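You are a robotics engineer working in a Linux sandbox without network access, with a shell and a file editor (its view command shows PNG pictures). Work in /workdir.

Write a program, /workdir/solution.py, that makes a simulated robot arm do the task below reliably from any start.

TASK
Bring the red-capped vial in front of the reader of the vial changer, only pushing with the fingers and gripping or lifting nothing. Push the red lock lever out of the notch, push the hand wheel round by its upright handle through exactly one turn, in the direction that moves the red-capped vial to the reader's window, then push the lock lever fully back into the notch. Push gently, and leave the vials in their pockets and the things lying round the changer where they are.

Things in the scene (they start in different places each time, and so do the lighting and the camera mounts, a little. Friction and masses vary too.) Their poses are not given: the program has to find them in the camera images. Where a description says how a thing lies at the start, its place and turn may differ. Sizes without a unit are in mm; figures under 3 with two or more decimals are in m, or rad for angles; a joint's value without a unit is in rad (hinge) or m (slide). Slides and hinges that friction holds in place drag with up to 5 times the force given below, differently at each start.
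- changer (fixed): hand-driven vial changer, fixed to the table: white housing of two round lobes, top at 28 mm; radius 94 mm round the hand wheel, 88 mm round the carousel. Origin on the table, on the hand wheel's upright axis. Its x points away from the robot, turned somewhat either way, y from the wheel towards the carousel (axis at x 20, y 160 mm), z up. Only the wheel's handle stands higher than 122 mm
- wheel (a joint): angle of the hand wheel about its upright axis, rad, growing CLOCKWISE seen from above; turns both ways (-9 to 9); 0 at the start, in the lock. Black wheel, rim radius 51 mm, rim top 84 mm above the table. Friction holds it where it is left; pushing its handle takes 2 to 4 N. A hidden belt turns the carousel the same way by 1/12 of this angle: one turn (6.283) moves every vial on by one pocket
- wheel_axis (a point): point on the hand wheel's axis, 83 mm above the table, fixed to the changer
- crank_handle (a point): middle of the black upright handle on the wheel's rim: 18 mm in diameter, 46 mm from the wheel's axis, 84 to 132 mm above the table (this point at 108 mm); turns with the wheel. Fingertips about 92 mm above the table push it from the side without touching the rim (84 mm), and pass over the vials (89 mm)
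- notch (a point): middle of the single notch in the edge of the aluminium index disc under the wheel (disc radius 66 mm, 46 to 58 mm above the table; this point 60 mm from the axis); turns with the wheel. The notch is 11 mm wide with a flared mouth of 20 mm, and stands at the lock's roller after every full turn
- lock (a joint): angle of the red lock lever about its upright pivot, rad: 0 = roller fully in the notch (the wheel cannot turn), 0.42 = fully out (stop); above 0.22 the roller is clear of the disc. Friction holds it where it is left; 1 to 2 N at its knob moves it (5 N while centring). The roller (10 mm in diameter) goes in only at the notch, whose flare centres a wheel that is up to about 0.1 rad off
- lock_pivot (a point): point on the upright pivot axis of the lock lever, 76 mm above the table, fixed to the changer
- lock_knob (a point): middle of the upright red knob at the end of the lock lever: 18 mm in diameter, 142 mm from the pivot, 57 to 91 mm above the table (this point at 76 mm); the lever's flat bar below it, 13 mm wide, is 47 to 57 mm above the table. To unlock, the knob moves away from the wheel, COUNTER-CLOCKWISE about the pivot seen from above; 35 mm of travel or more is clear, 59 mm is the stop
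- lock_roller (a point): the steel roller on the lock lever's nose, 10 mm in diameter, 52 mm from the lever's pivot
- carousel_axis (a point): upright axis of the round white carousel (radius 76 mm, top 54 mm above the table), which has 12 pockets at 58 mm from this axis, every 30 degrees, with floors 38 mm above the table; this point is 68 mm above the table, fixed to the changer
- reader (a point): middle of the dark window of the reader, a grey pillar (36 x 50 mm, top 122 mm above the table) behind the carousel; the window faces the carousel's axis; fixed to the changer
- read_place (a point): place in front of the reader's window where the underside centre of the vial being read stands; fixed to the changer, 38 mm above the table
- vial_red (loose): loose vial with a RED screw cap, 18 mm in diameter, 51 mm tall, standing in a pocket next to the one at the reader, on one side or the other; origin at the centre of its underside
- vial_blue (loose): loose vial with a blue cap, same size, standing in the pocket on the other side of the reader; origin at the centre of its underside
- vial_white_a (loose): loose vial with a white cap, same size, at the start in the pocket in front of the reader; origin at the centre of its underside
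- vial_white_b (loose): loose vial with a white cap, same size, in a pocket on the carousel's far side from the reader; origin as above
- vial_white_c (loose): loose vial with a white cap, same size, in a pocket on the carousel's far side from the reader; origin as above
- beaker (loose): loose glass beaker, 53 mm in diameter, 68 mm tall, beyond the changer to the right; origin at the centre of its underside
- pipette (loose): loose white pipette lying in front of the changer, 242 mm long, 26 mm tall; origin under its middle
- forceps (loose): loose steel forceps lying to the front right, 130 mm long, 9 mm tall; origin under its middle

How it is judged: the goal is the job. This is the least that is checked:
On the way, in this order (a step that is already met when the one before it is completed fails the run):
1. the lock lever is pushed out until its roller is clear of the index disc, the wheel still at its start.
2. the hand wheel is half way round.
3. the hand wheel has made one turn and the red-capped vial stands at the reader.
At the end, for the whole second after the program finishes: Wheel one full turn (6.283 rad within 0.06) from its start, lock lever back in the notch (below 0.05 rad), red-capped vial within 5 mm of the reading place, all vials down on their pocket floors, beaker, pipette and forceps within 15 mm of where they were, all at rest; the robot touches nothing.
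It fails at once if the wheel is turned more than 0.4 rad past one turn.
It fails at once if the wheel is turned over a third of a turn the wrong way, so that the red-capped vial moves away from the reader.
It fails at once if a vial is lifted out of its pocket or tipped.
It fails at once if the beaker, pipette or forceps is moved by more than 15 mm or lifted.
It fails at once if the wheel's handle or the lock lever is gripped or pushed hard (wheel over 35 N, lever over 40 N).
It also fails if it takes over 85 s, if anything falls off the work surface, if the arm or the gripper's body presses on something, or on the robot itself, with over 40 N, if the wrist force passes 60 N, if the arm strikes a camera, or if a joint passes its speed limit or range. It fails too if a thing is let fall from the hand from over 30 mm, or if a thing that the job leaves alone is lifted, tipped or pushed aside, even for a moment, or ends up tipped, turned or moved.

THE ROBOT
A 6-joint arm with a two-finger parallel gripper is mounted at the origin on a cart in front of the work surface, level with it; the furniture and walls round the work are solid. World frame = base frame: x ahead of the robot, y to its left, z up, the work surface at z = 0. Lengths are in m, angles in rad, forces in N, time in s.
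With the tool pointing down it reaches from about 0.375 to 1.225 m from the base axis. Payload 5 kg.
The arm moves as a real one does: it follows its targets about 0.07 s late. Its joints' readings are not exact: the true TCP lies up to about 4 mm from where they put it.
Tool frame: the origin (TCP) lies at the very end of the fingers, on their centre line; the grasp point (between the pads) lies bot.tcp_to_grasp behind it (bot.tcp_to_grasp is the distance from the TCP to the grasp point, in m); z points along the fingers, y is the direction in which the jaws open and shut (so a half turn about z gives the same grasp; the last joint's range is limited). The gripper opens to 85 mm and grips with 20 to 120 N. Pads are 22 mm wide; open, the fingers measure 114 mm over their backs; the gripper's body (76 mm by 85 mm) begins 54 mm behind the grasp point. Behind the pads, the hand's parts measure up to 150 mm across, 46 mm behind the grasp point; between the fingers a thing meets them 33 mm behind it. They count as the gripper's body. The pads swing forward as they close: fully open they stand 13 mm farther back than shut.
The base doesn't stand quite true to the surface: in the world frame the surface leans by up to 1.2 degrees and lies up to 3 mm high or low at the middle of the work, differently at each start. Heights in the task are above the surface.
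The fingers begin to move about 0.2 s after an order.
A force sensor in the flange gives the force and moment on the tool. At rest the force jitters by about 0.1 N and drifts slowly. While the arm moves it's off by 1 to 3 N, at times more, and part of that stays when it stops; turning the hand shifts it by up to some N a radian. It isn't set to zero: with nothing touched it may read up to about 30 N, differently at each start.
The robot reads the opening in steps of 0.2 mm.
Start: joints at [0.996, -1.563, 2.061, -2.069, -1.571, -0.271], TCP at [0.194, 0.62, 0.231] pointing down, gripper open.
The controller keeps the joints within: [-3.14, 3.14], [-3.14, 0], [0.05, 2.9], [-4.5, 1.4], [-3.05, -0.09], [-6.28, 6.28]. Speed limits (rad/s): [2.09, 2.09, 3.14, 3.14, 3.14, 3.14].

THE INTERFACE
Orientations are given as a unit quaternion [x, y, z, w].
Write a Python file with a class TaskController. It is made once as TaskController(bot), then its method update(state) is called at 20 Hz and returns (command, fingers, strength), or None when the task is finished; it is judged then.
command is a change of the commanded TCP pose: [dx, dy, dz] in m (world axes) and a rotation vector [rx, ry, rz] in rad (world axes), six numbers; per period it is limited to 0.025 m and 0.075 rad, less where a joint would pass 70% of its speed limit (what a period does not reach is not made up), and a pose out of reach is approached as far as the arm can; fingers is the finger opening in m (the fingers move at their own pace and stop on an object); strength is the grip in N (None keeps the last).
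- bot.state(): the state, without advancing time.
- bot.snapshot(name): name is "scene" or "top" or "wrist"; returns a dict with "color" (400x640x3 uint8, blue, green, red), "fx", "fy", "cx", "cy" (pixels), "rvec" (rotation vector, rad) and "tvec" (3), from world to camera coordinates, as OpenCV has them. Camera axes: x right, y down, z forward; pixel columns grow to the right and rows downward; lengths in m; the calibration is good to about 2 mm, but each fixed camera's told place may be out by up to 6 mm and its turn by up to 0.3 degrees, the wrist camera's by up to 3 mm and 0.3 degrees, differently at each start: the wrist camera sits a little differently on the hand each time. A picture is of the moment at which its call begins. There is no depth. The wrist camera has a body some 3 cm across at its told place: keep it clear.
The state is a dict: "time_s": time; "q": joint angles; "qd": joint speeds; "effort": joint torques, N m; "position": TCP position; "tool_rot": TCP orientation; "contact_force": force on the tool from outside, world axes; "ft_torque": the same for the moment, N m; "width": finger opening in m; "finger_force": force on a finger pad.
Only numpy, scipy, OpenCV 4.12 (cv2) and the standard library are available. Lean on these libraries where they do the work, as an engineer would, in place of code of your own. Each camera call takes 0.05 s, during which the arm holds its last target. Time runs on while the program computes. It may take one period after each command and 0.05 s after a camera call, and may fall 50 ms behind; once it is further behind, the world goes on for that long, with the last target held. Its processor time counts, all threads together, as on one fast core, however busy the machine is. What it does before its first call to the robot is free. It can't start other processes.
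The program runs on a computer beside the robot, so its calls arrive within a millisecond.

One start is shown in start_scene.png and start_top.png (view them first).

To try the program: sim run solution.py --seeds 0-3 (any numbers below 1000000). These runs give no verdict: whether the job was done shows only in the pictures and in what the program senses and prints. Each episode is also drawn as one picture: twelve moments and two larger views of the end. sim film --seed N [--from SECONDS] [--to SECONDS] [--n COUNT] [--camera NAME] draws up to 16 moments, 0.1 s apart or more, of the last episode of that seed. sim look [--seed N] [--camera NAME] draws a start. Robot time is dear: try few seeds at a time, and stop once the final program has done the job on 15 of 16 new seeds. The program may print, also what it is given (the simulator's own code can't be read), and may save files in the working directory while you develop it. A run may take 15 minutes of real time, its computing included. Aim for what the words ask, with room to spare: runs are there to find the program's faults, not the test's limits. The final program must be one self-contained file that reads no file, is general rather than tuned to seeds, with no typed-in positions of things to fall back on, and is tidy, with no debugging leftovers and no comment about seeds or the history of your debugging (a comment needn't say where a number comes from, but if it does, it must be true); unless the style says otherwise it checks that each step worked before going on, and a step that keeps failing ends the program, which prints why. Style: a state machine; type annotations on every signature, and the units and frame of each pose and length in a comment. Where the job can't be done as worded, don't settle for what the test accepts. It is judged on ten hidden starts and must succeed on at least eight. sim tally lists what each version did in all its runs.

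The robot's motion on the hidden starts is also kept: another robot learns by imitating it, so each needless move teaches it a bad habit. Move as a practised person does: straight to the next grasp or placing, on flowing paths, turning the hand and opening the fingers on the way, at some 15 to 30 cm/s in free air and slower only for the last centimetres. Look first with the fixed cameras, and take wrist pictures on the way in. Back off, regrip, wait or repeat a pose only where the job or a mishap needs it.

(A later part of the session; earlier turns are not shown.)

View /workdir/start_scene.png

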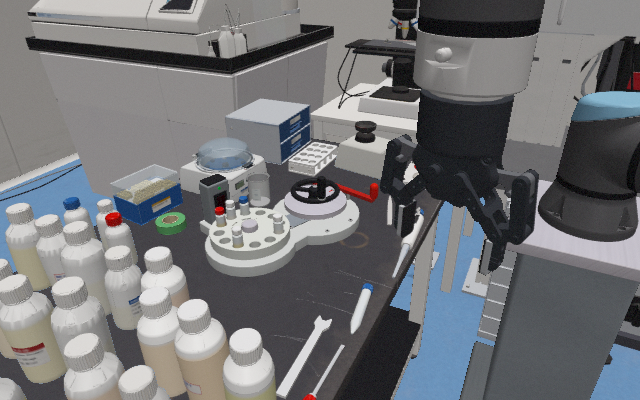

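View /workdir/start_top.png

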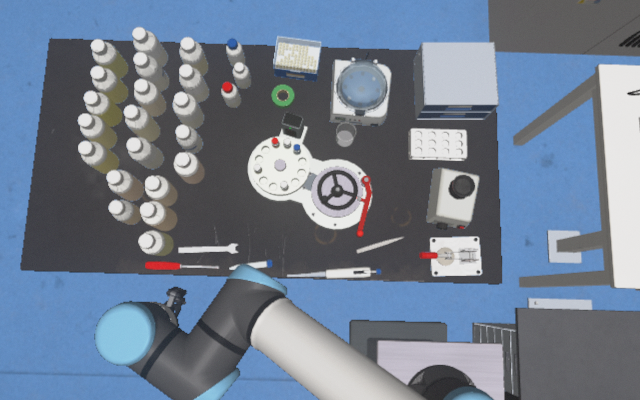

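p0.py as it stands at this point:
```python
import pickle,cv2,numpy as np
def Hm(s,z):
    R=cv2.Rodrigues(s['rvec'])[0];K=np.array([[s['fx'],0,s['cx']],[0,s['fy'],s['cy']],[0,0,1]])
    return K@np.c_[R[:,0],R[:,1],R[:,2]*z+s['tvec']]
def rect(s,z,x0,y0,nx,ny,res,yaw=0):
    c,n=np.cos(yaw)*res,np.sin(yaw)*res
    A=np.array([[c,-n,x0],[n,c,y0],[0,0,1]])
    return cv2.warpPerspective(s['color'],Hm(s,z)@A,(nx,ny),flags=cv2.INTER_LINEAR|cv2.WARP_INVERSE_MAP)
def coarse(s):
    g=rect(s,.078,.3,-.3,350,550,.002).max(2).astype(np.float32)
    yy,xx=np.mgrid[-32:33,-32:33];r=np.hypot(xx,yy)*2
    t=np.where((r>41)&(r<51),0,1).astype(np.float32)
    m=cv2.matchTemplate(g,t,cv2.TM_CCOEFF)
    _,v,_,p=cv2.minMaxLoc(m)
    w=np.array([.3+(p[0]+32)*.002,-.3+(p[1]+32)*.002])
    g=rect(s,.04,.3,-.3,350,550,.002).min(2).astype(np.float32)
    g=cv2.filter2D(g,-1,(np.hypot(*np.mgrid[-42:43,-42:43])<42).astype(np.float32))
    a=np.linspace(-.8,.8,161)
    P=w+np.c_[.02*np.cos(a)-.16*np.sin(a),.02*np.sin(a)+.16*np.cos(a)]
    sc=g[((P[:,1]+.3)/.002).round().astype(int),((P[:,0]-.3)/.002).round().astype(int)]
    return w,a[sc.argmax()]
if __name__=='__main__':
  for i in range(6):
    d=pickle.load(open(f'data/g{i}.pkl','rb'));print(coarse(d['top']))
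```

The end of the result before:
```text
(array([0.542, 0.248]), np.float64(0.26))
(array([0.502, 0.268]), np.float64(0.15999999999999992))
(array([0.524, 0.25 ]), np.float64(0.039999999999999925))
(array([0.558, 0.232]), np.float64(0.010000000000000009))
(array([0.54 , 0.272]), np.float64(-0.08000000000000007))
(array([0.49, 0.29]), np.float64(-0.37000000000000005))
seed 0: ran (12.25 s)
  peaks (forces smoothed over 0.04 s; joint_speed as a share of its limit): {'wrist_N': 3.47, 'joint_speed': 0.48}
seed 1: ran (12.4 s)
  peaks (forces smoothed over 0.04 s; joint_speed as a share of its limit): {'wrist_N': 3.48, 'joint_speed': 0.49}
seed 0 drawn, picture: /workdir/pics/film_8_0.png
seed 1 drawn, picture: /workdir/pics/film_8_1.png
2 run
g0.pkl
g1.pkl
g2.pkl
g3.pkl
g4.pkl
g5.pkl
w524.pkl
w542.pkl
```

```bash
cd /workdir; cat > v2.py <<'E'
import pickle,cv2,numpy as np
d=pickle.load(open('data/w542.pkl','rb'))
P=[p['color'] for p in d['pics'] if not p['moving']]; P=[d['pics'][0]['color']]+P+[d['pics'][2]['color']]
cv2.imwrite('pics/W.png',np.vstack([np.hstack(P[i:i+3]) for i in (0,3,6)]))
from scipy.spatial.transform import Rotation as Ro
for st,c in d['log'][:70]:
    R=Ro.from_quat(st['tool_rot']).as_matrix()
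    print(round(st['time_s'],2),(st['position']*1e3).round(1),(c[:3]*1e3).round(1),st['contact_force'].round(1),(R.T@st['contact_force']).round(1),round(st['width'],4))
print()
for st,c in d['log'][70::6]:
    R=Ro.from_quat(st['tool_rot']).as_matrix()
    print(round(st['time_s'],2),round(c[3],2),st['contact_force'].round(1),(R.T@st['contact_force']).round(1))
E
python v2.py
```

View /workdir/pics/W.png

View /workdir/pics/film_8_0.png

```text
0.05 [194.5 620.3 231.3] [194.7 619.9 231.3] [ 0.7 -5.3 -2.1] [-4.9  2.3  2.1] 0.0853
0.1 [194.5 620.2 231.3] [195.5 618.8 231.2] [ 1.  -5.2 -2.3] [-4.7  2.5  2.3] 0.0853
0.15 [194.7 619.9 231.3] [196.7 617.  231.1] [ 0.4 -4.7 -2.2] [-4.3  1.8  2.2] 0.0853
0.2 [195.3 619.  231.2] [198.5 614.6 230.8] [ 0.4 -4.7 -2.5] [-4.4  1.8  2.5] 0.0853
0.25 [196.4 617.5 231.1] [200.7 611.6 230.6] [ 0.5 -4.4 -3.1] [-4.   1.8  3.1] 0.0853
0.3 [198.  615.3 230.9] [203.3 607.9 230.2] [ 0.2 -4.3 -2.1] [-4.1  1.4  2.1] 0.0799
0.35 [200.  612.5 230.7] [206.3 603.7 229.8] [ 0.2 -4.2 -1.8] [-4.   1.4  1.8] 0.0733
0.4 [202.5 609.  230.3] [209.7 598.9 229.4] [ 0.7 -4.5 -1.7] [-4.1  1.9  1.7] 0.0662
0.45 [205.4 605.  230. ] [213.5 593.6 228.9] [ 0.  -4.3 -1.8] [-4.1  1.2  1.8] 0.059
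0.5 [208.7 600.4 229.6] [217.6 587.8 228.4] [ 0.5 -3.7 -1.6] [-3.5  1.4  1.6] 0.0517
0.55 [212.3 595.2 229. ] [222.  581.6 227.9] [ 0.8 -3.5 -1.5] [-3.2  1.6  1.5] 0.0439
0.6 [216.3 589.6 228.6] [226.8 574.9 227.3] [ 0.6 -4.2 -2.3] [-3.9  1.6  2.3] 0.0362
0.65 [220.7 583.5 228. ] [231.9 567.9 226.6] [ 0.7 -4.  -3.1] [-3.7  1.6  3.1] 0.0283
0.7 [225.4 577.  227.4] [237.2 560.4 225.9] [ 0.8 -4.2 -3.4] [-4.   1.7  3.4] 0.0202
0.75 [230.4 570.  226.8] [242.8 552.6 225.2] [ 1.  -3.4 -4. ] [-3.2  1.6  4. ] 0.0122
0.8 [235.6 562.7 226.2] [248.6 544.5 224.5] [ 0.6 -4.7 -2.2] [-4.5  1.4  2.2] 0.0047
0.85 [241.1 555.  225.5] [254.6 536.  223.7] [ 0.3 -4.6 -2.4] [-4.5  1.   2.4] 0.0002
0.9 [246.8 547.  224.7] [260.8 527.3 223. ] [ 0.9 -3.8 -2.2] [-3.6  1.4  2.2] 0.0
0.95 [252.8 538.6 224. ] [267.1 518.4 222.1] [ 1.1 -4.  -2.4] [-3.9  1.7  2.4] 0.0
1.0 [258.9 530.  223.2] [273.7 509.3 221.3] [ 1.  -4.5 -1.1] [-4.4  1.5  1.1] 0.0
1.05 [265.2 521.2 222.4] [280.3 500.  220.5] [ 0.4 -4.4 -1.6] [-4.3  0.8  1.6] 0.0
1.1 [271.7 512.1 221.6] [287.1 490.5 219.6] [ 0.1 -4.  -2.5] [-4.   0.4  2.5] 0.0
1.15 [278.3 502.9 220.8] [293.9 480.9 218.8] [ 0.2 -4.3 -3.7] [-4.3  0.5  3.7] 0.0
1.2 [285.1 493.4 219.9] [300.8 471.2 217.9] [ 1.2 -3.7 -2.8] [-3.7  1.3  2.8] 0.0
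1.25 [291.9 483.9 219.1] [307.8 461.4 217. ] [ 1.5 -3.9 -2. ] [-3.9  1.6  2. ] 0.0
1.3 [298.8 474.2 218.2] [314.8 451.6 216.1] [ 1.  -3.9 -0.9] [-3.9  1.   0.9] 0.0
1.35 [305.7 464.5 217.3] [321.8 441.8 215.2] [ 1.4 -3.9 -2. ] [-3.9  1.3  2. ] 0.0
1.4 [312.7 454.7 216.4] [328.8 432.  214.3] [ 2.2 -3.4 -2.6] [-3.5  2.1  2.6] 0.0
1.45 [319.7 444.9 215.5] [335.8 422.2 213.5] [ 2.9 -2.7 -3. ] [-2.9  2.7  3. ] 0.0
1.5 [326.7 435.1 214.6] [342.7 412.5 212.6] [ 1.6 -3.8 -2.8] [-3.9  1.3  2.8] 0.0
1.55 [333.7 425.3 213.8] [349.6 402.9 211.7] [ 1.9 -2.9 -2.1] [-3.   1.5  2.1] 0.0
1.6 [340.7 415.6 213. ] [356.3 393.5 210.9] [ 1.1 -2.  -3.4] [-2.2  0.8  3.4] 0.0
1.65 [347.5 406.  212. ] [363.  384.1 210. ] [ 1.2 -1.9 -2.7] [-2.   0.9  2.7] 0.0
1.7 [354.3 396.5 211.2] [369.5 375.  209.2] [ 1.1 -3.7 -2.8] [-3.9  0.5  2.8] 0.0
1.75 [361.  387.1 210.3] [375.9 366.1 208.4] [ 1.5 -2.9 -2.8] [-3.1  0.9  2.8] 0.0
1.8 [367.5 377.9 209.5] [382.1 357.4 207.6] [ 1.3 -2.4 -1.2] [-2.6  0.7  1.2] 0.0
1.85 [373.9 368.9 208.7] [388.1 349.  206.8] [ 2.7 -2.4 -0.4] [-3.   2.   0.4] 0.0
1.9 [380.2 360.1 207.9] [393.9 340.8 206.1] [ 2.8 -2.7 -1.5] [-3.3  2.1  1.5] 0.0
2.0 [388.4 348.6 206.8] [399.4 333.  205.4] [ 0.4 -0.4 -2.2] [-0.5  0.3  2.2] 0.0
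2.05 [392.5 342.8 206.3] [404.8 325.6 204.7] [ 1.4 -1.4 -1.9] [-1.8  1.   1.9] 0.0
2.1 [397.7 335.5 205.7] [409.8 318.5 204.1] [ 2.2 -2.2 -2.1] [-2.8  1.4  2.1] 0.0
2.15 [403.1 328.  205. ] [414.6 311.8 203.5] [ 2.4 -1.5 -2.8] [-2.1  1.8  2.8] 0.0
2.2 [408.2 320.8 204.3] [419.  305.6 202.9] [ 3.2 -2.1 -3.3] [-3.1  2.3  3.3] 0.0
2.25 [413.1 314.  203.7] [423.2 299.8 202.4] [ 3.5 -2.2 -2.8] [-3.2  2.6  2.8] 0.0
2.3 [417.6 307.6 203.1] [426.9 294.5 201.9] [ 3.4 -2.1 -2.3] [-3.2  2.5  2.3] 0.0
2.35 [421.9 301.7 202.6] [430.3 289.7 201.5] [ 2.7 -2.3 -2.1] [-3.1  1.7  2.1] 0.0
2.4 [425.8 296.2 202.1] [433.4 285.5 201.1] [ 2.6 -3.  -1.4] [-3.7  1.3  1.4] 0.0
2.45 [429.3 291.3 201.6] [436.  281.9 200.8] [ 2.5 -3.  -2.2] [-3.7  1.2  2.2] 0.0
2.5 [432.4 286.9 201.2] [438.2 278.8 200.5] [ 2.8 -2.1 -2.3] [-3.   1.8  2.3] 0.0
2.55 [435.1 283.1 200.9] [439.9 276.4 200.3] [ 2.5 -2.2 -2.7] [-3.   1.4  2.7] 0.0
2.6 [437.4 279.8 200.6] [441.1 274.6 200.1] [ 2.3 -2.1 -2.6] [-2.9  1.3  2.6] 0.0
2.65 [439.3 277.2 200.4] [441.9 273.5 200. ] [ 2.7 -2.1 -1.8] [-3.   1.6  1.8] 0.0
2.7 [440.7 275.2 200.2] [442.2 273.2 200. ] [ 2.5 -2.6 -1.9] [-3.4  1.2  1.9] 0.0
2.75 [441.6 273.9 200.1] [442.2 273.2 200. ] [ 2.8 -2.6 -2.3] [-3.5  1.5  2.3] 0.0
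2.8 [442.1 273.3 200. ] [442.2 273.2 200. ] [ 2.4 -2.1 -2.3] [-2.9  1.3  2.3] 0.0
2.85 [442.2 273.2 200. ] [442.2 273.2 200. ] [ 2.6 -1.9 -2.2] [-2.8  1.6  2.2] 0.0
2.9 [442.2 273.1 200. ] [442.2 273.2 200. ] [ 2.2 -1.8 -2.7] [-2.6  1.2  2.7] 0.0
2.95 [442.2 273.2 200. ] [442.2 273.2 200. ] [ 2.3 -1.8 -2.7] [-2.6  1.4  2.7] 0.0
3.0 [442.2 273.2 200. ] [442.6 271.7 199.5] [ 1.7 -1.7 -2.2] [-2.3  0.8  2.2] 0.0
3.1 [442.2 273.  200. ] [443.7 267.5 198.1] [ 1.6 -1.1 -2.1] [-1.7  1.   2.1] 0.0
3.15 [442.6 271.8 199.6] [445.4 261.1 195.8] [ 2.2 -0.3 -1.5] [-1.2  1.9  1.5] 0.0
3.2 [443.5 268.5 198.5] [447.6 252.8 193. ] [ 2.8 -0.2 -2.2] [-1.4  2.5  2.2] 0.0
3.25 [445.  262.9 196.6] [450.2 243.1 189.6] [ 2.8  0.2 -2.6] [-1.1  2.6  2.6] 0.0
3.3 [447.  255.3 193.9] [453.  232.4 185.9] [ 1.6 -0.7 -2.2] [-1.4  1.1  2.2] 0.0
3.35 [449.5 246.1 190.7] [456.1 221.  182. ] [ 1.3 -2.  -2.2] [-2.4  0.2  2.2] 0.0
3.4 [452.3 235.7 187.1] [459.1 209.4 178. ] [ 2.6 -1.8 -1.6] [-2.8  1.5  1.6] 0.0
3.45 [455.2 224.6 183.3] [462.2 198.  174.1] [ 2.2 -0.8 -1.4] [-1.8  1.5  1.4] 0.0
3.5 [458.3 213.1 179.3] [465.  187.3 170.4] [ 2.  -1.2 -2.8] [-2.   1.1  2.8] 0.0
3.55 [461.3 201.7 175.4] [467.6 177.6 167. ] [ 2.4 -1.1 -3. ] [-2.2  1.5  3. ] 0.0
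3.65 [465.  186.9 170.1] [469.8 169.3 164.2] [ 1.4  1.3 -2.3] [0.4 1.9 2.3] 0.0

3.7 2.17 [ 2.2 -1.2 -2.9] [-2.2  1.2  2.9]
4.0 2.18 [ 2.6 -1.  -2. ] [-2.3  1.6  2. ]
4.35 2.12 [ 2.8 -1.7 -0.2] [-2.9  1.4  0.2]
4.7 2.09 [ 2.3 -2.2 -2.6] [-3.1  0.9  2.5]
5.05 2.0 [ 1.7 -2.8 -2.5] [-3.3  0.1  2.5]
5.35 1.67 [ 1.9 -5.1 -2.7] [-5.4  0.7  2.7]
5.7 1.36 [ 0.8 -5.7 -3.6] [-5.6  1.4  3.6]
6.0 1.31 [-0.  -5.7 -2.3] [-5.5  1.4  2.3]
6.35 1.24 [ 0.2 -5.4 -3.4] [-5.2  1.7  3.4]
6.65 0.96 [-0.3 -5.7 -2.8] [-5.1  2.4  2.8]
6.95 0.61 [-2.8 -5.3 -2.4] [-5.7  2.   2.4]
7.3 0.33 [-3.3 -6.7 -3.4] [-5.7  4.8  3.4]
7.6 0.26 [-3.4 -5.5 -2.5] [-4.8  4.4  2.5]
7.95 0.22 [-3.  -5.6 -2.3] [-4.3  4.7  2.3]
8.25 -0.02 [-4.6 -5.2 -2.2] [-5.1  4.7  2.2]
8.55 -0.37 [-5.2 -3.7 -1.9] [-4.3  4.8  1.9]
8.9 -0.7 [-5.6 -3.  -2.1] [-3.   5.6  2.1]
9.2 -0.87 [-5.9 -1.7 -1.8] [-2.8  5.5  1.8]
9.5 -0.87 [-6.1 -1.4 -2.2] [-2.8  5.6  2.2]
9.85 -1.04 [-7.  -2.9 -1.8] [-1.7  7.3  1.8]
10.15 -1.39 [-6.3 -1.1 -1. ] [-1.   6.3  1. ]
10.5 -1.72 [-5.5 -0.9 -2.4] [1.2 5.4 2.4]
10.8 -1.83 [-5.2  2.8 -2.5] [-1.4  5.7  2.5]
```

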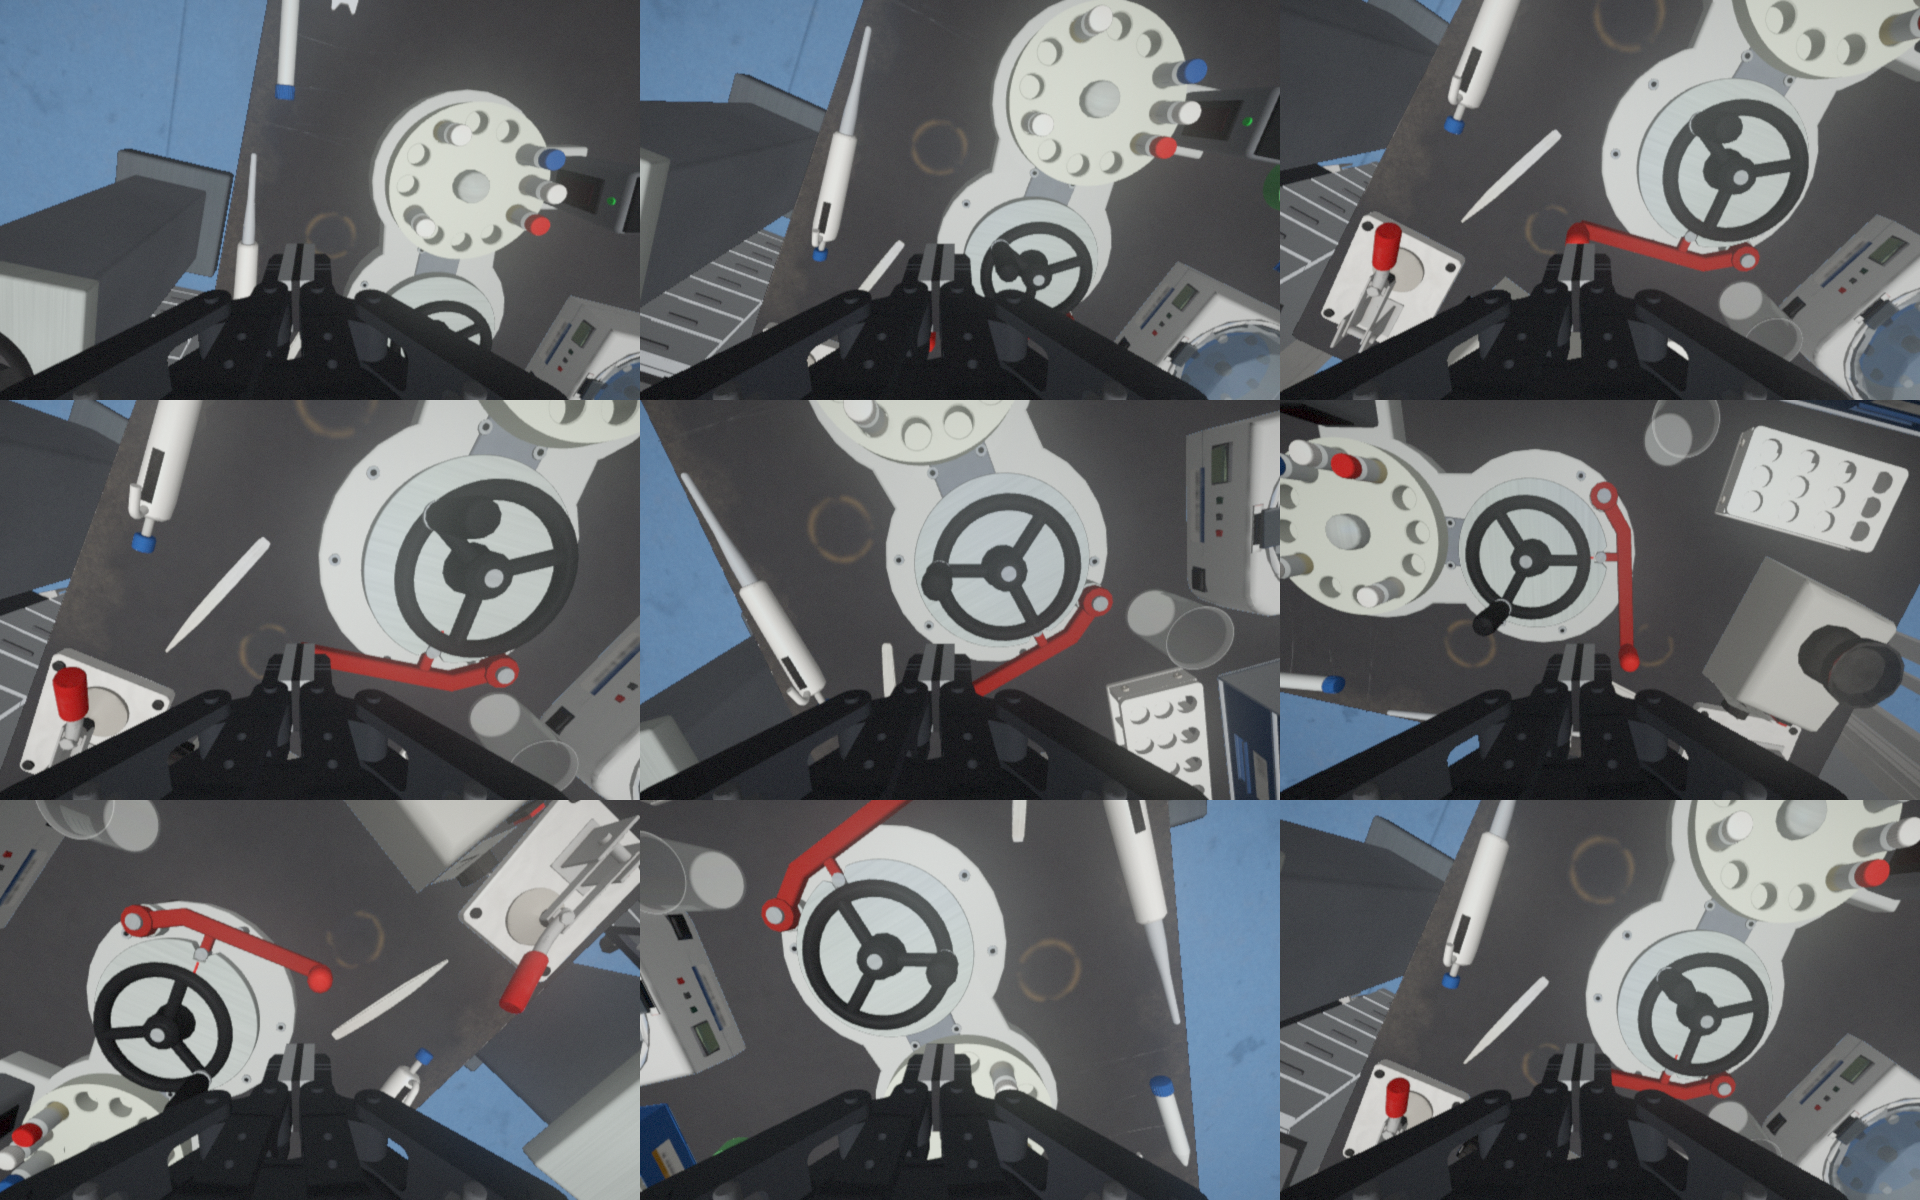

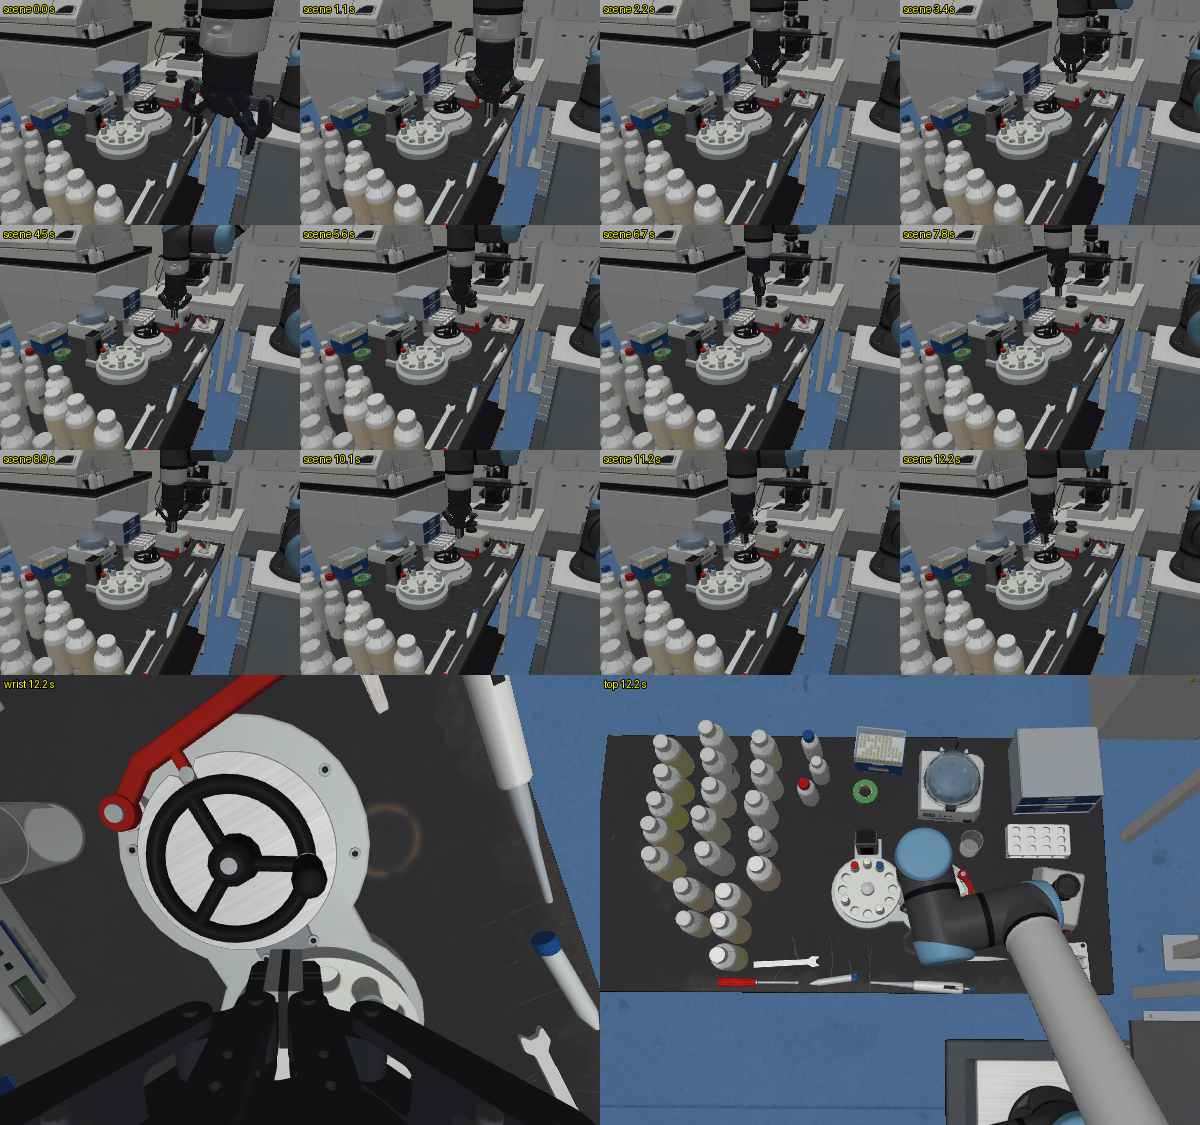

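```bash
cd /workdir; cat > p1.py <<'E'
import pickle,cv2,numpy as np,time
from p0 import *
from scipy.optimize import least_squares
from scipy.ndimage import gaussian_filter1d
def cam(s):
    R=cv2.Rodrigues(s['rvec'])[0];K=np.array([[s['fx'],0,s['cx']],[0,s['fy'],s['cy']],[0,0,1]]);return R,K,-R.T@s['tvec']
def proj(s,P):
    R,K,e=cam(s);q=(P-e)@(K@R).T;return q[...,:2]/q[...,2:]
def samp(s,img,P):
    return cv2.remap(img,proj(s,P).astype(np.float32),None,cv2.INTER_LINEAR,borderValue=np.nan)
def bands(s,img,P,step,w):
    v=samp(s,img,P);g=np.nan_to_num(gaussian_filter1d(v,1.5,axis=1,order=1))
    i=g.argmin(1);j=g.argmax(1);n=np.arange(len(g));k=np.arange(g.shape[1])
    def c(i,sg):
        W=np.maximum(sg*g,0)**2*(abs(k-i[:,None])<=4);return (W@k)/(W.sum(1)+1e-9)
    a,b=c(i,-1),c(j,1);wd=(b-a)*step;st=np.minimum(-g[n,i],g[n,j])
    ok=(wd>w*.75)&(wd<w*1.4)&(st>.4*np.percentile(st,85))
    m=(a+b)/2/(len(k)-1)
    return (P[:,0]+m[:,None]*(P[:,-1]-P[:,0]))[ok],wd[ok]
def ring(s,c,th,RC=.046):
    img=s['color'].max(2).astype(np.float32);e=cam(s)[2]
    for it in range(4):
        a=np.linspace(0,2*np.pi,90,endpoint=False);r=np.arange(.032,.060,.0005)
        P=c+np.stack([np.outer(np.cos(a),r),np.outer(np.sin(a),r),np.zeros((90,len(r)))],-1)
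        M,wd=bands(s,img,P,.0005,.011)
        def f(x):
            Q=e+(M-e)*((x[2]-e[2])/(M[:,2]-e[2]))[:,None];return np.hypot(*(Q-x)[:,:2].T)-RC
        o=least_squares(f,c,loss='cauchy',f_scale=.0004,x_scale=.01);c=o.x
    out=[];w2=[]
    for k in range(3):
        A=th+k*2*np.pi/3;u=np.array([np.cos(A),np.sin(A),0]);v=np.array([-u[1],u[0],0])
        P=c+np.linspace(.02,.036,9)[:,None,None]*u+np.arange(-.012,.012,.0005)[None,:,None]*v
        S,w=bands(s,img,P,.0005,.008);w2+=list(w)
        out.append(A-k*2*np.pi/3+np.median(np.arctan2((S-c)@v,(S-c)@u)) if len(S) else np.nan)
    return c,len(M),np.median(abs(o.fun)),np.median(wd),np.array(out),np.median(w2),M
if __name__=='__main__':
  for fn in('w542','w524'):
    d=pickle.load(open(f'data/{fn}.pkl','rb'));ims=[]
    for s in [d['top']]+d['pics'][1:]:
        c,n,res,wd,th,w2,M=ring(s,np.r_[d['w'],.078],d['a']-np.pi/2)
        print(s.get('moving'),(c*1e3).round(1),n,round(res*1e3,2),round(wd*1e3,1),(th+np.pi/2).round(3),round(w2*1e3,1),cam(s)[2].round(3))
E
python p1.py 2>&1 | grep -v -i warn
```

```text
None [544.2 247.6  68. ] 78 0.18 10.3 [0.236 0.247 0.249] 9.3 [0.279 0.331 1.38 ]
False [545.1 234.8  78.1] 47 0.14 11.3 [0.25  0.264 0.238] 10.7 [0.418 0.339 0.344]
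True [544.3 235.4  78. ] 72 0.14 11.1 [0.251 0.261   nan] 10.0 [0.431 0.265 0.32 ]
False [544.2 235.8  77.6] 73 0.16 11.3 [0.249 0.257 0.257] 9.6 [0.438 0.218 0.304]
True [544.1 236.   77.5] 62 0.17 11.3 [0.248 0.257   nan] 10.0 [0.441 0.22  0.285]
False [544.2 236.1  78.2] 49 0.11 11.3 [0.241 0.263   nan] 10.3 [0.444 0.221 0.259]
True [542.6 236.4  78.9] 78 0.1 11.1 [0.256 0.256 0.246] 9.6 [0.496 0.27  0.286]
False [542.3 236.9  79.4] 77 0.09 11.1 [0.257 0.255 0.246] 9.6 [0.522 0.287 0.299]
True [541.7 238.9  79.7] 79 0.06 10.9 [0.26  0.243 0.247] 9.4 [0.582 0.226 0.331]
False [542.1 239.7  79.8] 80 0.08 10.9 [0.258 0.238 0.246] 9.3 [0.598 0.194 0.344]
True [544.  241.6  78.9] 76 0.13 11.0 [0.251 0.236 0.248] 9.6 [0.547 0.124 0.317]
False [545.3 242.2  78.5] 74 0.19 11.5 [0.249 0.236 0.25 ] 9.6 [0.513 0.099 0.304]
True [548.  240.2  79. ] 70 0.07 11.0 [0.249 0.247 0.249] 9.7 [0.495 0.178 0.301]
False [548.8 239.1  79.6] 77 0.09 11.0 [0.25  0.252 0.25 ] 9.4 [0.487 0.22  0.299]
None [523.3 251.   77.4] 79 0.13 9.9 [0.019 0.016 0.017] 8.5 [0.257 0.325 1.384]
False [519.6 245.7  81.3] 45 0.07 11.1 [0.012 0.033 0.034] 10.2 [0.423 0.366 0.344]
True [518.6 246.8  81.4] 75 0.06 10.7 [0.017 0.029   nan] 9.7 [0.419 0.291 0.32 ]
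False [518.3 247.3  81.3] 73 0.04 11.0 [0.016 0.028 0.031] 9.4 [0.416 0.244 0.304]
True [518.3 247.4  81.1] 72 0.07 11.0 [0.018 0.027 0.032] 9.4 [0.419 0.245 0.285]
False [518.5 247.6  81.4] 55 0.07 11.1 [0.016 0.027 0.033] 9.6 [0.422 0.245 0.259]
True [517.2 246.7  81.9] 79 0.04 10.9 [0.024 0.026 0.024] 9.3 [0.484 0.281 0.286]
False [516.8 246.6  82.3] 76 0.05 10.8 [0.026 0.026 0.024] 9.2 [0.513 0.292 0.299]
True [514.9 247.7  82.8] 79 0.05 10.6 [0.033 0.018 0.026] 9.1 [0.558 0.22  0.331]
False [514.6 248.4  83.1] 79 0.06 10.5 [0.029 0.016 0.029] 9.1 [0.567 0.185 0.344]
True [515.  250.3  83.2] 76 0.09 10.8 [0.021 0.015 0.035] 9.7 [0.502 0.128 0.317]
False [515.6 250.9  83.2] 66 0.11 11.2 [0.019 0.016 0.038] 9.7 [0.463 0.111 0.304]
True [517.9 251.   83.3] 67 0.05 10.6 [0.017 0.021 0.033] 9.3 [0.463 0.192 0.301]
False [519.  250.6  83.5] 77 0.04 10.9 [0.019 0.025 0.03 ] 9.2 [0.464 0.235 0.299]
```

```bash
cd /workdir; cat > p2.py <<'E'
from p1 import *
ims=[]
for fn in('w542','w524'):
    d=pickle.load(open(f'data/{fn}.pkl','rb'))
    rays=[];bars=[];kn=[];hs=[]
    for i,s in enumerate(d['pics'][1:]):
        c,n,res,wd,th,w2,M=ring(s,np.r_[d['w'],.078],d['a']-np.pi/2)
        yaw=np.nanmean(th)+np.pi/2; Rz=cv2.Rodrigues(np.array([0,0,yaw]))[0]; o=c-[0,0,.0785]
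        L=lambda P:(P-o)@Rz
        R,K,e=cam(s); im=s['color'].astype(np.float32)
        red=((im[...,2]-im[...,:2].max(2))>45).astype(np.uint8)
        cs,h=cv2.findContours(red,cv2.RETR_CCOMP,cv2.CHAIN_APPROX_NONE)
        for cc,hh in zip(cs,h[0]):
            if hh[3]>=0 and cv2.contourArea(cc)>60:
                m=cv2.moments(cc);dr=R.T@np.linalg.solve(K,[m['m10']/m['m00'],m['m01']/m['m00'],1]);rays.append((L(e),dr@Rz/np.linalg.norm(dr)))
        if i in(2,8,10) :
            p0=o+Rz@[-.11,-.13,0]
            r=rect(s,o[2]+.054,p0[0],p0[1],800,840,.00025,yaw)
            for k in range(-110,90,10): cv2.line(r,((k+110)*4,0),((k+110)*4,840),(0,255,255) if k%50==0 else (90,90,0),1)
            for k in range(-130,80,10): cv2.line(r,(0,(k+130)*4),(800,(k+130)*4),(0,255,255) if k%50==0 else (90,90,0),1)
            ims.append(cv2.resize(r[::-1],None,fx=.8,fy=.8,interpolation=cv2.INTER_AREA))
        P=o+np.stack(np.broadcast_arrays(np.linspace(-.065,-.012,12)[:,None],np.arange(-.11,-.065,.0005)[None],.052),-1)@Rz.T
        B,w=bands(s,-(im[...,2]-im[...,:2].max(2)),P,.0005,.015)
        if len(B)>7: B=L(B);print('bar',np.polyfit(B[:,0],B[:,1],1).round(4),np.median(w).round(4))
        if i in (8,10):
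            # knob silhouette extents
            ys,xs=np.nonzero(red);D=np.c_[xs,ys,np.ones(len(xs))]@np.linalg.inv(K).T@R@Rz;kn.append((L(e),D))
    A=sum(np.eye(3)-np.outer(r,r) for e,r in rays);b=sum((np.eye(3)-np.outer(r,r))@e for e,r in rays);X=np.linalg.solve(A,b)
    print('pivot',X,[round(np.linalg.norm(np.cross(X-e,r))*1e3,1) for e,r in rays])
    for e,D in kn:
        Q=e+D*((.082-e[2])/D[:,2])[:,None];Q=Q[(np.hypot(Q[:,0]+.085,Q[:,1]+.095)<.03)]
        print(e.round(3),'ext',Q.min(0),Q.max(0))
cv2.imwrite('pics/W.png',np.vstack([np.hstack(ims[:3]),np.hstack(ims[3:])]))
E
python p2.py 2>&1 | grep -v -i warn
```

View /workdir/pics/W.png

```text
bar [ 0.0656 -0.0829] 0.0132
bar [ 0.0653 -0.0833] 0.0131
bar [ 0.0658 -0.0835] 0.0129
bar [ 0.0671 -0.0837] 0.0129
bar [ 0.0514 -0.084 ] 0.0128
bar [ 0.0599 -0.0818] 0.013
bar [ 0.059  -0.0815] 0.0126
bar [ 0.0592 -0.0811] 0.0128
bar [ 0.0613 -0.0811] 0.0129
bar [ 0.0608 -0.0821] 0.0129
pivot [ 0.05184956 -0.06227727  0.06101733] [np.float64(0.5), np.float64(0.4), np.float64(0.3), np.float64(0.3), np.float64(0.1), np.float64(0.2), np.float64(0.2), np.float64(0.5), np.float64(0.3), np.float64(0.3), np.float64(0.2), np.float64(0.1)]
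[ 0.043 -0.058  0.343] ext [-0.09900962 -0.09561704  0.082     ] [-0.05665737 -0.07733563  0.082     ]
[-0.066 -0.131  0.304] ext [-0.09699715 -0.09761765  0.082     ] [-0.05502825 -0.07706068  0.082     ]
bar [ 0.052  -0.0819] 0.0142
bar [ 0.0528 -0.0819] 0.0145
bar [ 0.0528 -0.0819] 0.0151
bar [ 0.0524 -0.0817] 0.016
bar [ 0.0489 -0.0816] 0.0161
bar [ 0.052  -0.0813] 0.0133
bar [ 0.0543 -0.0811] 0.0126
bar [ 0.0577 -0.0806] 0.0127
bar [ 0.0583 -0.0805] 0.0129
bar [ 0.0552 -0.0813] 0.0129
bar [ 0.0494 -0.0816] 0.014
pivot [ 0.05200464 -0.06199756  0.06134271] [np.float64(0.0), np.float64(0.2), np.float64(0.2), np.float64(0.3), np.float64(0.1), np.float64(0.1), np.float64(0.0), np.float64(0.1), np.float64(0.1), np.float64(0.1), np.float64(0.2), np.float64(0.2)]
[ 0.051 -0.064  0.34 ] ext [-0.09755208 -0.09448735  0.082     ] [-0.05602515 -0.07762107  0.082     ]
[-0.056 -0.138  0.3  ] ext [-0.09699251 -0.09761741  0.082     ] [-0.0552357  -0.07675806  0.082     ]
```

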